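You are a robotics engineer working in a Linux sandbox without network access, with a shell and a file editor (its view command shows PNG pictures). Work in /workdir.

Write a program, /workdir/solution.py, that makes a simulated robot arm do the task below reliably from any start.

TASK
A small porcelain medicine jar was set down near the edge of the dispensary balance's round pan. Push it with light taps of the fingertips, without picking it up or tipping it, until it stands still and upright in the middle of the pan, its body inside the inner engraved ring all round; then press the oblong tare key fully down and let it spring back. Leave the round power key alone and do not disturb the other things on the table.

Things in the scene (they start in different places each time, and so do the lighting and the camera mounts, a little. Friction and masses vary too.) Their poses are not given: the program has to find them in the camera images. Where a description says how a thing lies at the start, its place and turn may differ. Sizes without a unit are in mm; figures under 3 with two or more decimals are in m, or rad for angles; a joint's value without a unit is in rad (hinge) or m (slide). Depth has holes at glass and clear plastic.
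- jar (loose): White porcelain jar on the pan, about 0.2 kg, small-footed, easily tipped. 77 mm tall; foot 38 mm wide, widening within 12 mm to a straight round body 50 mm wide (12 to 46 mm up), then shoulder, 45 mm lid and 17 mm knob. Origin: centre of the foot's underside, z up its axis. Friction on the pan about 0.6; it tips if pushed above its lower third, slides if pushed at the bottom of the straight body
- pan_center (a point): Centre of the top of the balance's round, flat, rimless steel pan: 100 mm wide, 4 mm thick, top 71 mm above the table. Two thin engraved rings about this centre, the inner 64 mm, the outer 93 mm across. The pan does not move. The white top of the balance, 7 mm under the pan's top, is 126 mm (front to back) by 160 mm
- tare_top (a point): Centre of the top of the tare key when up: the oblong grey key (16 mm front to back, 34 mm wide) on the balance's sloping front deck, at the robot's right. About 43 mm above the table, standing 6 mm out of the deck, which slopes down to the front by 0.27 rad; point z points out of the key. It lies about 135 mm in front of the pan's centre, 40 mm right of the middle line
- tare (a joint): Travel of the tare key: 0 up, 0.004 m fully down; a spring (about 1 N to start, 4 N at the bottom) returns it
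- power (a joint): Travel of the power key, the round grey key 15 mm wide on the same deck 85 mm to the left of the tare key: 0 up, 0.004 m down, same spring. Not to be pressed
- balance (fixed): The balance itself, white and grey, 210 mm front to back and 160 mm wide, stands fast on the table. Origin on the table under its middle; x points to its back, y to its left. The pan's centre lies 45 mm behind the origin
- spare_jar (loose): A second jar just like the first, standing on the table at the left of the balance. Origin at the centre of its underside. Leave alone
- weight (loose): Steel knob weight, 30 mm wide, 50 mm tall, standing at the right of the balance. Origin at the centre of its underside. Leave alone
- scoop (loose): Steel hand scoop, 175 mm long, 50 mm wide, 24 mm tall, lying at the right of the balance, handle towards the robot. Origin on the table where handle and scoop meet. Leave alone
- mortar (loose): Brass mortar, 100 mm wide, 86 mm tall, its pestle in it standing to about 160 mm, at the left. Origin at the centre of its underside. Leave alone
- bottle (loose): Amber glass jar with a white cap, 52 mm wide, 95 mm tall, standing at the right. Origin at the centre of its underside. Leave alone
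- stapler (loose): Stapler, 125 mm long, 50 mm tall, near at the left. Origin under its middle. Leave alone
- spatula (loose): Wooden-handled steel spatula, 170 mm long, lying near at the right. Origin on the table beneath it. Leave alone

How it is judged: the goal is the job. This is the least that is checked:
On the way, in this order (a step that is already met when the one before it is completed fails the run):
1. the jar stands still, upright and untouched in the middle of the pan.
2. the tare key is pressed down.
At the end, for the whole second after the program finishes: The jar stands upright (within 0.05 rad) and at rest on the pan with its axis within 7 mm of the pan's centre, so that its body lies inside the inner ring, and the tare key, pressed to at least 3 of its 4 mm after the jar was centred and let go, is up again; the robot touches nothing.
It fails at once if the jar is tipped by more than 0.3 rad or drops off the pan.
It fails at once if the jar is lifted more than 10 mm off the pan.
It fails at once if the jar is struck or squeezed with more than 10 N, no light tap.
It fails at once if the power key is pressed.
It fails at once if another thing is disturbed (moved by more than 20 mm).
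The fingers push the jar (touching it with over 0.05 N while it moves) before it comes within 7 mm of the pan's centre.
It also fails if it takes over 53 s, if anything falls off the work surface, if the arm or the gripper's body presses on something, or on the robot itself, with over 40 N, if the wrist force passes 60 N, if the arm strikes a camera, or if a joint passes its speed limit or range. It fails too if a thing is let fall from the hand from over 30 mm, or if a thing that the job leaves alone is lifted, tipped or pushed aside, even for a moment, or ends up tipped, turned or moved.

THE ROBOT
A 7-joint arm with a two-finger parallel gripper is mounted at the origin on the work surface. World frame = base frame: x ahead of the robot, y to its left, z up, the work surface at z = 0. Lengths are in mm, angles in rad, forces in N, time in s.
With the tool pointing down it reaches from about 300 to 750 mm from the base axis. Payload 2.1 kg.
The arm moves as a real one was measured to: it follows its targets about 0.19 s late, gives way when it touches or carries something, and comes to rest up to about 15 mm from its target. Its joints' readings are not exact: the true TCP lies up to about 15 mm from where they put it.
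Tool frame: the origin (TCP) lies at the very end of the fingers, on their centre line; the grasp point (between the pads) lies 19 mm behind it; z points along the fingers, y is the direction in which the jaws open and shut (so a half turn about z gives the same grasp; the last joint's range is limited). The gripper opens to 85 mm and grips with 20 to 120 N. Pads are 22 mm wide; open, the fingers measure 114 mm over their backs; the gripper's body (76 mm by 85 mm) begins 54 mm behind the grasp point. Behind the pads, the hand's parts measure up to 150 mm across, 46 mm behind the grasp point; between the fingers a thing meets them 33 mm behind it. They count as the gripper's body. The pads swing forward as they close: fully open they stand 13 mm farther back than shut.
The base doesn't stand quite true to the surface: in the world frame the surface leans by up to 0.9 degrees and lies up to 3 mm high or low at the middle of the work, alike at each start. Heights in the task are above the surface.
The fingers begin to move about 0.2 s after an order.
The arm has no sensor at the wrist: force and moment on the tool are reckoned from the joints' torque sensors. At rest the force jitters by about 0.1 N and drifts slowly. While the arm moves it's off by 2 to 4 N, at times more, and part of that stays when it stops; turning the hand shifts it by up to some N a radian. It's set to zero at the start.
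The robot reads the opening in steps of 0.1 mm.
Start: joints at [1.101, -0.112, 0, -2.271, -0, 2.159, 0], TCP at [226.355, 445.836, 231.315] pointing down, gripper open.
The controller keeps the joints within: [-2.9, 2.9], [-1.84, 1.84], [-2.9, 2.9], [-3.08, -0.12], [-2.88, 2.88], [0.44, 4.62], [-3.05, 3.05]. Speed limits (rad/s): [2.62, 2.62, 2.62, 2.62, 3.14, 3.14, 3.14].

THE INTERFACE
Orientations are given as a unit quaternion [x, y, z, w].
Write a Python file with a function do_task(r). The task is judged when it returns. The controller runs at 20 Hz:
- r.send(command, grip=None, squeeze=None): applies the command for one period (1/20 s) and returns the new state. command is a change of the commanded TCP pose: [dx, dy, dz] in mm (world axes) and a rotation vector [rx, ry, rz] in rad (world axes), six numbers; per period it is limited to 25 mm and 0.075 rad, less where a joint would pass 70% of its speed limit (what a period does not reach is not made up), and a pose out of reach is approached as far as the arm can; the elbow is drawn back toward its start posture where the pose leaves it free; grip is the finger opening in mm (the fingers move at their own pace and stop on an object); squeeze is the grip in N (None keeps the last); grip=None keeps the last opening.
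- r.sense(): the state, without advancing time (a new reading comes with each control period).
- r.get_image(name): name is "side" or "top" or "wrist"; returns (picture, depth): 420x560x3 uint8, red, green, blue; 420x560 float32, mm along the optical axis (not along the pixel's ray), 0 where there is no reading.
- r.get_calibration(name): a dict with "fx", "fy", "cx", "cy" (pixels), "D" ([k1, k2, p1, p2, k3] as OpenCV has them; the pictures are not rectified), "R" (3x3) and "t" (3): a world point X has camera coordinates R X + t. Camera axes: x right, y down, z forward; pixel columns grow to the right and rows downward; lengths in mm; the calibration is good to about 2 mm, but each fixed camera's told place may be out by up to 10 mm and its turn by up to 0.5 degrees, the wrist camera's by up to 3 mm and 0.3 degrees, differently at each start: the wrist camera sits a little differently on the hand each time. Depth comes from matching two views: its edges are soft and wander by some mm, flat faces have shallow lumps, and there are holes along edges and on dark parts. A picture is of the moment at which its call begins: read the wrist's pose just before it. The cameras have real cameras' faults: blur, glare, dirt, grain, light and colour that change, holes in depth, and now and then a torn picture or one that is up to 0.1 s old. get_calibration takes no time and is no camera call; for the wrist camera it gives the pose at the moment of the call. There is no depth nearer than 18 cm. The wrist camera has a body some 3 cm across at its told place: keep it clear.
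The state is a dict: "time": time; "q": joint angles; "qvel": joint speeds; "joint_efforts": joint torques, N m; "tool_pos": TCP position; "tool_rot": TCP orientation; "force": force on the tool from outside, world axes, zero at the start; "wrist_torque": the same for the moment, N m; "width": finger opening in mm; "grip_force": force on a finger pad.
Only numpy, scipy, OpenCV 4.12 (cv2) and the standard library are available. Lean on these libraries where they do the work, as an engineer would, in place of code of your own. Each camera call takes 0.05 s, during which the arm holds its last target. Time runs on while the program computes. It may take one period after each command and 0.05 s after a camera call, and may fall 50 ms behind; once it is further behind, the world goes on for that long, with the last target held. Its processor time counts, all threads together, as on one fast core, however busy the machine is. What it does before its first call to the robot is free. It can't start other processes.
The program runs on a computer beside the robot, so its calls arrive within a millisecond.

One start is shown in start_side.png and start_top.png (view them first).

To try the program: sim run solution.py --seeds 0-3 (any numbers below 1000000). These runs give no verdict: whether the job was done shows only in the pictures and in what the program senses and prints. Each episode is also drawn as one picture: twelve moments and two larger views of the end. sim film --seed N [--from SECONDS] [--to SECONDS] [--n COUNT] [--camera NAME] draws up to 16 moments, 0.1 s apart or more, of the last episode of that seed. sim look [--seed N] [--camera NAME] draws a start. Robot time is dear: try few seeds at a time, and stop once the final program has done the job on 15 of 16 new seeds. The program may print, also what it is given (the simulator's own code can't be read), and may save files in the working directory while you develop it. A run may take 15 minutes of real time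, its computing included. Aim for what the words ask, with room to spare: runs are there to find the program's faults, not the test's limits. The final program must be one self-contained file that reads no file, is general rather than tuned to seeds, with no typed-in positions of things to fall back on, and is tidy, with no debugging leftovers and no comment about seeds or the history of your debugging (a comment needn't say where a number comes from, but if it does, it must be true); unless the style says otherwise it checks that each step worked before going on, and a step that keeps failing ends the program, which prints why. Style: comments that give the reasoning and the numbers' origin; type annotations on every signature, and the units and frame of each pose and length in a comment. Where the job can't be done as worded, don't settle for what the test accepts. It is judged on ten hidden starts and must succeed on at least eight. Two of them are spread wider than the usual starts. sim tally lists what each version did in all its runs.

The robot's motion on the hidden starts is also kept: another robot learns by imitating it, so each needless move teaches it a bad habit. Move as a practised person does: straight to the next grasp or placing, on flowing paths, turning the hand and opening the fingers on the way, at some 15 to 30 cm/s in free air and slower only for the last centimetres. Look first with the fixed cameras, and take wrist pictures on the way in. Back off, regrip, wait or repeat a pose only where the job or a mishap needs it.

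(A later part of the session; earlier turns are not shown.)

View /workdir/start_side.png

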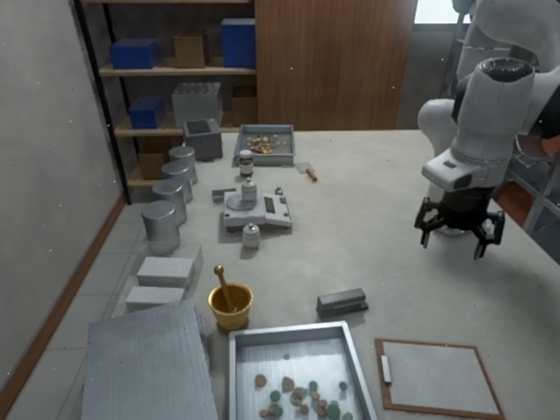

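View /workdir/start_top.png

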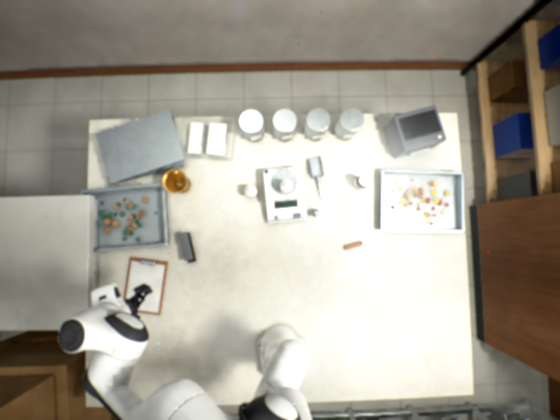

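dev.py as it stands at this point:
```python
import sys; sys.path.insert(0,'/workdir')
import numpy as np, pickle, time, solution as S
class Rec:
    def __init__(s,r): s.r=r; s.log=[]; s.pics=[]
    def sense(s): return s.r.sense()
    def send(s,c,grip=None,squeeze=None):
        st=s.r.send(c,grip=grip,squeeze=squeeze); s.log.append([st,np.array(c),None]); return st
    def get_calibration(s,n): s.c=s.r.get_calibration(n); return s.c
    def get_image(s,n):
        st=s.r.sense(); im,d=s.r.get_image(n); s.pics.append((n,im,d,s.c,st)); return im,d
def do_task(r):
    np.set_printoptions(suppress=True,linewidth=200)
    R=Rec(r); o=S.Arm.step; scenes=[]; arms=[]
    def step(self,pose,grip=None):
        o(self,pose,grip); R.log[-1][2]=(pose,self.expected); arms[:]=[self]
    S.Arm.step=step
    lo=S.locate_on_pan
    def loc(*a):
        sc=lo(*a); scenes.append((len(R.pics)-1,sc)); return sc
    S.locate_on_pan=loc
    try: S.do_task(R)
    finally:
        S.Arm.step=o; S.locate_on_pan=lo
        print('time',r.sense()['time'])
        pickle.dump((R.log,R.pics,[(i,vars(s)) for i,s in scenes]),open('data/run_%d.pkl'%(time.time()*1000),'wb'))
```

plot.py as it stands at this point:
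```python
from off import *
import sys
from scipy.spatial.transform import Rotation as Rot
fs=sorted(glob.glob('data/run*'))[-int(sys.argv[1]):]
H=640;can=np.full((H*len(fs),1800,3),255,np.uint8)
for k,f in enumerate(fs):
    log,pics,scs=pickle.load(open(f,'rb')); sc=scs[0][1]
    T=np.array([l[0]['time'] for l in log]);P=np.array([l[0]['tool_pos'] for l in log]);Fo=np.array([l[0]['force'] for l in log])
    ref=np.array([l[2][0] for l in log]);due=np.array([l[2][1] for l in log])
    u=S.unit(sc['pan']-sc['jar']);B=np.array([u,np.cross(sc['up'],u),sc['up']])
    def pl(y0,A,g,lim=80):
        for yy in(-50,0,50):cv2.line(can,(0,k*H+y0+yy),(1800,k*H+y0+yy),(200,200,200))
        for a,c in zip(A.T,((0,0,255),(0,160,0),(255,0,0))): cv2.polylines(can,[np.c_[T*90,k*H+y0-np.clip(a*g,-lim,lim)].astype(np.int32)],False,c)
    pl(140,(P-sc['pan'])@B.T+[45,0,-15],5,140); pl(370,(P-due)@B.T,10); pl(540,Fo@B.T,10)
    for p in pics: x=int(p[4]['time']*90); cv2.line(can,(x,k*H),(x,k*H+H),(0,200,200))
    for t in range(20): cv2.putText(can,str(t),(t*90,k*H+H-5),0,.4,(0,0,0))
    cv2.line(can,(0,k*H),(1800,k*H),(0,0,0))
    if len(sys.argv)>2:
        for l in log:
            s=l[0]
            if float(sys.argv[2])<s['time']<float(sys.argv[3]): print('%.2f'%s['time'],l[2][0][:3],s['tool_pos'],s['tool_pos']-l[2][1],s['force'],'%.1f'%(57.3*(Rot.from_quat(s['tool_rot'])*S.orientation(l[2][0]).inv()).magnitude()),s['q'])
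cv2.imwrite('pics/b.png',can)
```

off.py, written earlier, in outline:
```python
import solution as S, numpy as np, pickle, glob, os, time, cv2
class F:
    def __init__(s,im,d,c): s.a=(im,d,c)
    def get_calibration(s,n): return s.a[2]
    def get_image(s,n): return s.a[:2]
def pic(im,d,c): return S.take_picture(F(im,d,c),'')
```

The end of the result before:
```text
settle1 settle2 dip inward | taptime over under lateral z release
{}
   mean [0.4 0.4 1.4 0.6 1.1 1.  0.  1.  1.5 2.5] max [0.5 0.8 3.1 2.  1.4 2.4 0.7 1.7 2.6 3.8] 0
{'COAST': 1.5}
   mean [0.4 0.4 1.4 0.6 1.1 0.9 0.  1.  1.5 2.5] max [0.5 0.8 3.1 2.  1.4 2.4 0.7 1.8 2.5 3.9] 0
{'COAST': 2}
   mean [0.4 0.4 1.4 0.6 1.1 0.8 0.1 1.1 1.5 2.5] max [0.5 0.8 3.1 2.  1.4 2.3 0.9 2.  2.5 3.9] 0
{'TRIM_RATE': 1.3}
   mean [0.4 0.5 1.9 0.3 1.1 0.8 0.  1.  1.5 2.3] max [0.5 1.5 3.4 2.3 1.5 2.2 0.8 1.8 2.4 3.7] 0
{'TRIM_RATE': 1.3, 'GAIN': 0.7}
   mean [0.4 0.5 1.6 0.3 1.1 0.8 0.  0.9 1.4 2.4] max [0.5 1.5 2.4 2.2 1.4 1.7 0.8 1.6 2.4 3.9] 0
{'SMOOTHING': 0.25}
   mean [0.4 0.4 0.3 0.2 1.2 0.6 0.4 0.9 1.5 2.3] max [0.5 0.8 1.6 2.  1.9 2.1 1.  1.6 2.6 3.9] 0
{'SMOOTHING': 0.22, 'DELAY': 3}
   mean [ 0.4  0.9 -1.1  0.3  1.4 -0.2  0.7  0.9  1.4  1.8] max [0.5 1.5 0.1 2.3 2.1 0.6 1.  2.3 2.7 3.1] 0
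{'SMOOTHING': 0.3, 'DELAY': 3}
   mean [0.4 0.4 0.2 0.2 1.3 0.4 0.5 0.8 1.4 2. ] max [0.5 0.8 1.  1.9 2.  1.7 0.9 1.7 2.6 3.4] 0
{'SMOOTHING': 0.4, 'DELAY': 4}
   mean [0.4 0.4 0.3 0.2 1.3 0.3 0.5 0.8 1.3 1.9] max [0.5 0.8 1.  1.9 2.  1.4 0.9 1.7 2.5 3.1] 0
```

```bash
cd /workdir; sed -i 's/DELAY = 2 /DELAY = 3 /' solution.py; sim run dev.py --seeds 1-3; python3 plot.py 3
```

View /workdir/pics/b.png

```text
seed 1: ran (19.2 s)
  peaks (forces smoothed over 0.04 s; joint_speed as a share of its limit): {'wrist_N': 11.75, 'joint_speed': 0.34}
  printed:
    tap 6.2 [-6.7  5.  -0.2] [-15.1  14.3  -0.4] [615.2 164.5  75.9] [ 23.5 -16.5  14.6] [0.48 0.42]
    tap 7.35 [-5.   4.8 -0.1] [-10.6  11.4  -0.3] [614.9 164.7  75.9] [ 23.9 -14.8  14.8] [0.51 0.44]
    tap 8.9 [-5.3  5.7 -0.2] [-6.   6.2 -0.2] [614.9 164.7  75.9] [ 23.8 -14.7  14.8] [0.5  0.44]
    tap 11.1 [-6.   6.2 -0.2] [-0.6 -0.1 -0. ] [615.2 164.5  75.9] [ 23.6 -14.9  14.7] [0.5  0.45]
    press 16.4 4.2 [ 0.8 -0.5 -0.2 -0.  -0.   0.3  0.2  0.1  0.1 -0.1  0.3  0.4  0.1  0.2 -0.2  0.4  2.   3.   3.8  3.7  4.4  4.8  4.8  5.2 12.7]
    Done: the jar stands 0.6 mm from the centre and the balance is tared.
    time 17.9
seed 2: ran (17.6 s)
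  peaks (forces smoothed over 0.04 s; joint_speed as a share of its limit): {'wrist_N': 11.33, 'joint_speed': 0.29}
  printed:
    tap 7.95 [7.2 1.2 0.1] [18.   3.4  0.2] [ 635.4 -103.    78.8] [-26.8  -4.8  14.1] [0.46 0.45]
    tap 9.4 [9.  1.7 0.1] [8.8 2.5 0.1] [ 635.3 -102.7   78.7] [-26.9  -4.   13.6] [0.45 0.47]
    tap 10.9 [8.8 2.5 0.1] [ 0.5 -0.3  0. ] [ 635.7 -102.6   78.8] [-27.1  -4.1  14.2] [0.44 0.49]
    press 14.8 3.4 [-0.1 -0.5 -0.9 -1.2 -1.1 -0.9 -1.  -1.3 -1.3 -1.  -0.9 -0.8 -1.1 -0.5 -0.7  1.2  1.4  1.6  2.2  2.9  3.1  3.   6.9 10. ]
    Done: the jar stands 0.6 mm from the centre and the balance is tared.
    time 16.3
seed 3: ran (19.6 s)
  peaks (forces smoothed over 0.04 s; joint_speed as a share of its limit): {'wrist_N': 11.18, 'joint_speed': 0.24}
  printed:
    tap 8.0 [ 6.4  6.  -0.1] [14.6 15.4 -0.2] [ 669.9 -160.6   78.8] [-21.2 -19.7  15. ] [0.5  0.47]
    tap 9.55 [ 4.9  5.1 -0.1] [10.6 10.5 -0.2] [ 670.2 -160.3   78.8] [-21.  -19.4  14.4] [0.53 0.51]
    tap 11.15 [ 5.3  5.3 -0.1] [ 5.6  5.5 -0.1] [ 670.  -160.    78.8] [-21.  -19.5  14.1] [0.51 0.53]
    tap 12.7 [ 5.6  5.5 -0.1] [ 0.6 -0.   0. ] [ 670.  -160.    78.8] [-21.1 -19.7  14.2] [0.5  0.53]
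    press 16.75 5.0 [-2.5 -2.4 -1.7 -1.  -1.5 -1.5 -1.  -1.1 -0.7 -0.4 -0.6 -1.1 -1.1 -0.8 -0.6  0.1  1.3  1.5  2.   2.6  2.6  2.6  2.5  3.2  3.5 11.4]
    Done: the jar stands 0.6 mm from the centre and the balance is tared.
    time 18.3
seed 1 drawn, picture: /workdir/pics/film_28_1.png
seed 2 drawn, picture: /workdir/pics/film_28_2.png
seed 3 drawn, picture: /workdir/pics/film_28_3.png
3 run
```

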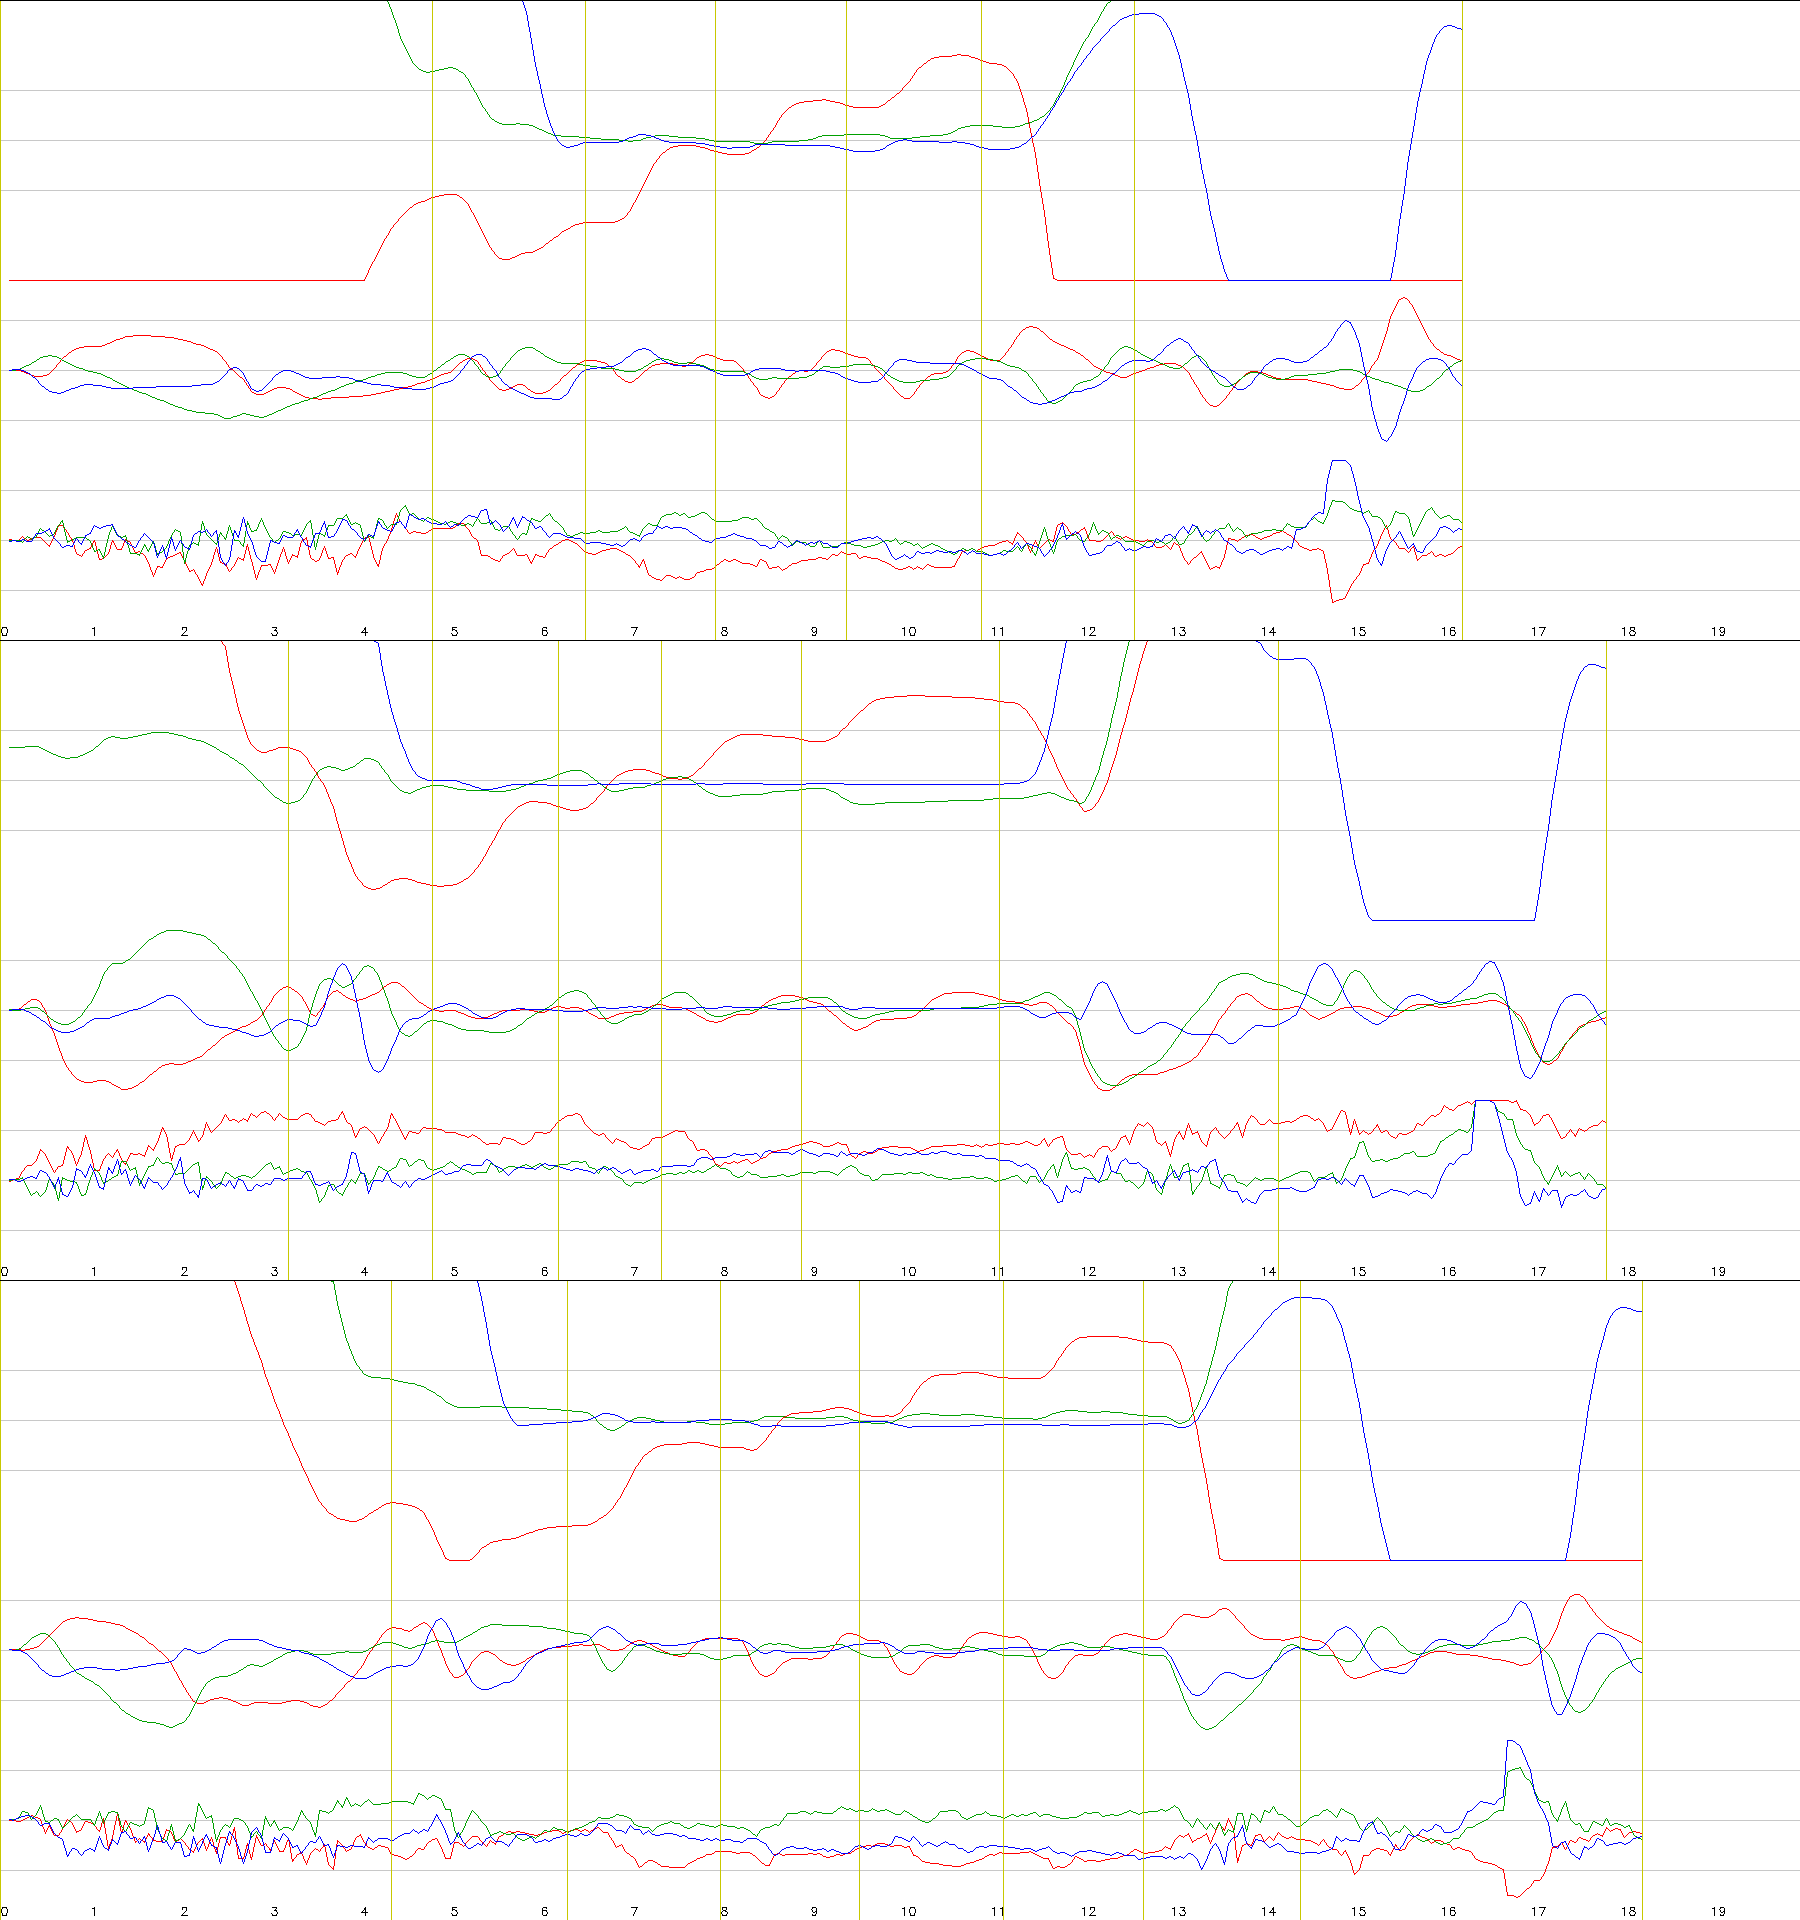

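```bash
cd /workdir; cat > shots.py <<'E'
from off import *
import sys
rows=[]
for f in sorted(glob.glob('data/run*'))[-int(sys.argv[1]):]:
    log,pics,scs=pickle.load(open(f,'rb')); row=[]
    for i,sc in (scs[0],scs[2],scs[-1]):
        row.append(draw(pics[i][1],pic(*pics[i][1:4]),S.Scene(**sc))[:330,130:490])
    row+=[p[1][:330,130:490,::-1] for p in pics[-2:]]
    rows.append(np.hstack(row))
cv2.imwrite('pics/a.png',np.vstack(rows))
E
python3 shots.py 3
```

View /workdir/pics/a.png

View /workdir/pics/film_28_3.png

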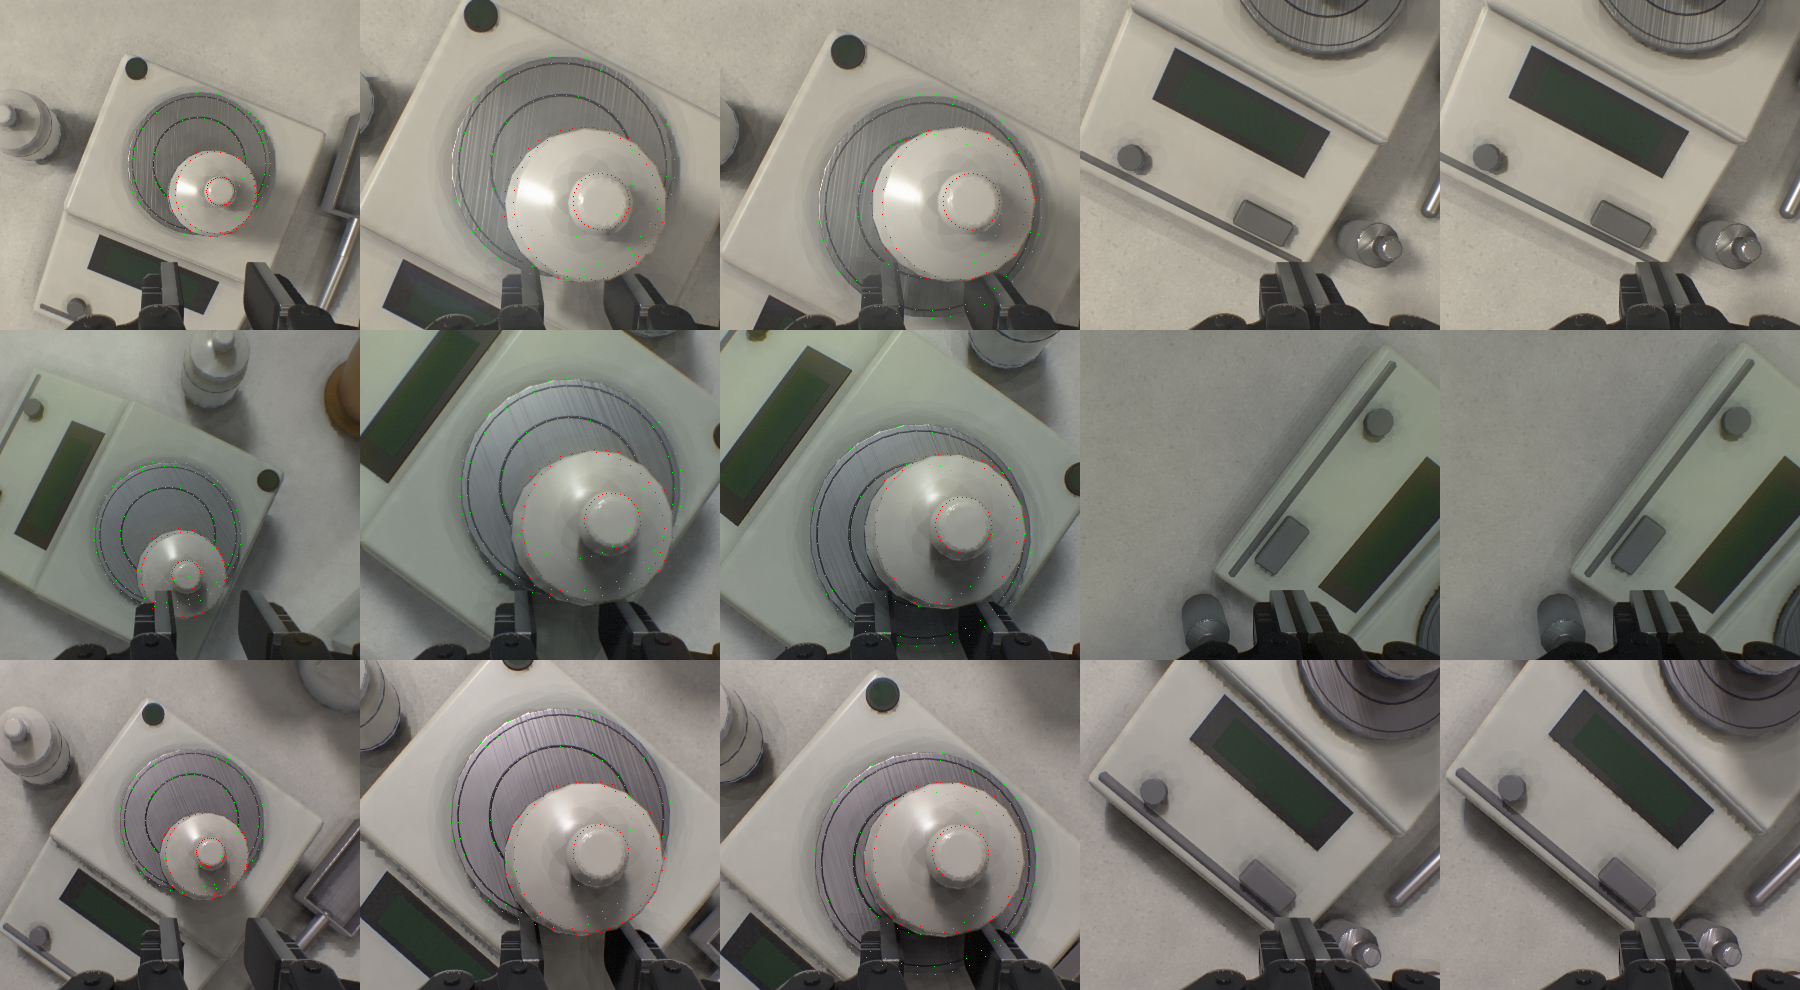

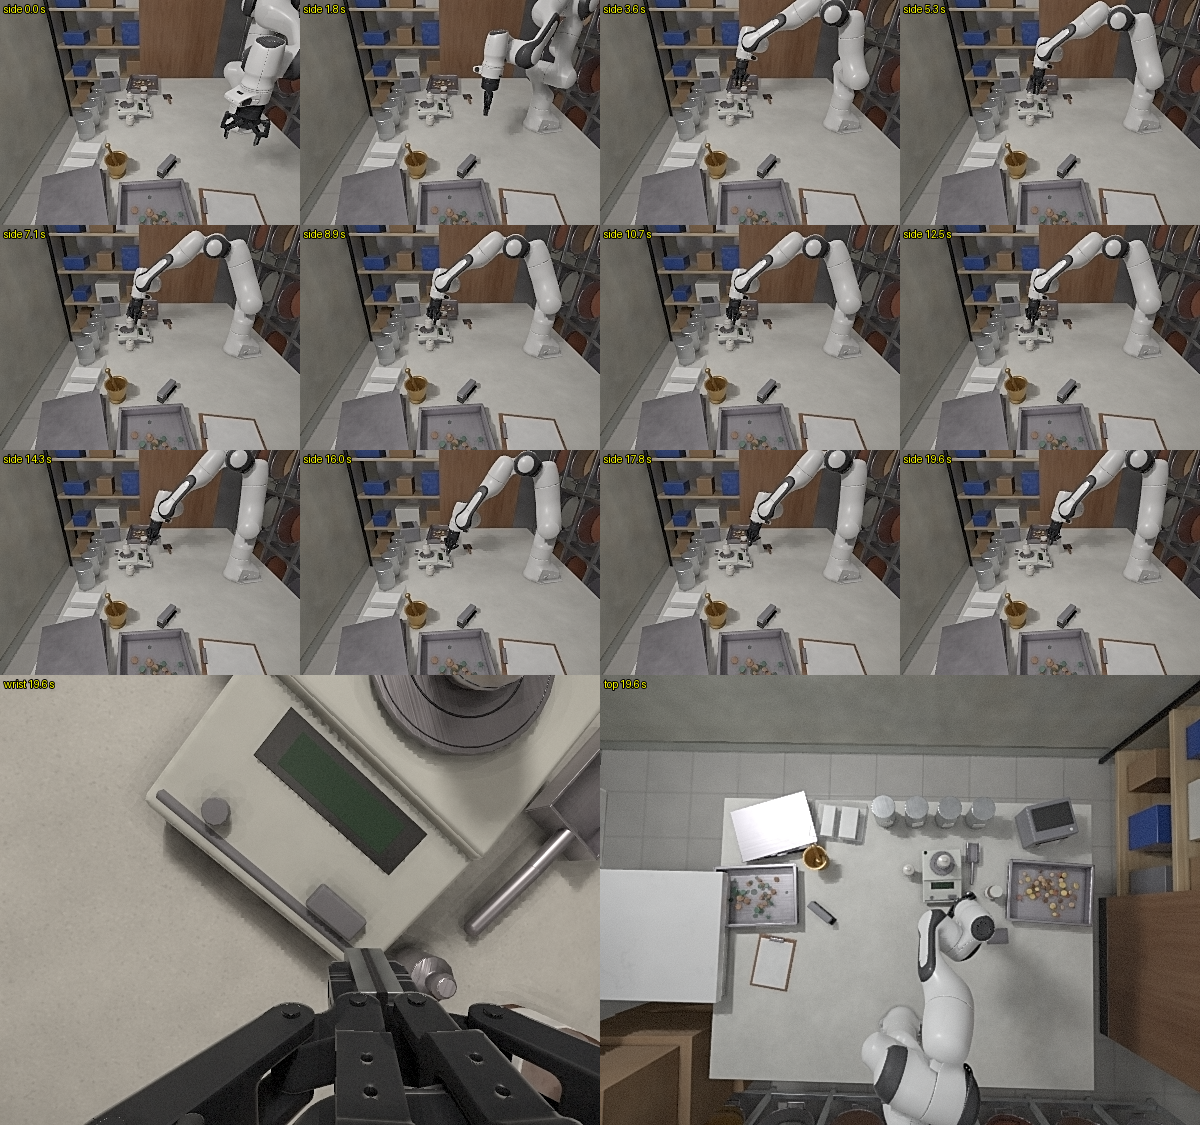

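```bash
cd /workdir; cat > t4.py <<'E'
from off import *
from scipy.spatial.transform import Rotation as Rot
out=[]
for f,k,yy in ((sorted(glob.glob('data/p1*'))[0],0,42.6),(sorted(glob.glob('data/p1*'))[0],1,12)):
    log,pics,_=pickle.load(open(f,'rb')); n,im,d,c,s=pics[k]; P=pic(im,d,c); R=Rot.from_quat(s['tool_rot']).as_matrix()
    a=P.on_plane(s['tool_pos']+R@[-30,-yy,10],R@[.1,0,0],R@[0,0,-.1],600); a=np.clip((a-2.8)*130,0,255).astype(np.uint8); a=cv2.cvtColor(a,cv2.COLOR_GRAY2BGR)
    for x in (190,300,410): cv2.line(a,(x,0),(x,600),(0,0,255))
    for y in range(100,600,100): cv2.line(a,(0,y),(600,y),(0,255,0))
    out.append(a)
g=cv2.resize((255*(im[240:400,260:460,::-1]/255.)**.5).astype(np.uint8),(750,600),interpolation=cv2.INTER_CUBIC)
cv2.imwrite('pics/a.png',np.hstack(out+[g]))
E
python3 t4.py
```

View /workdir/pics/a.png

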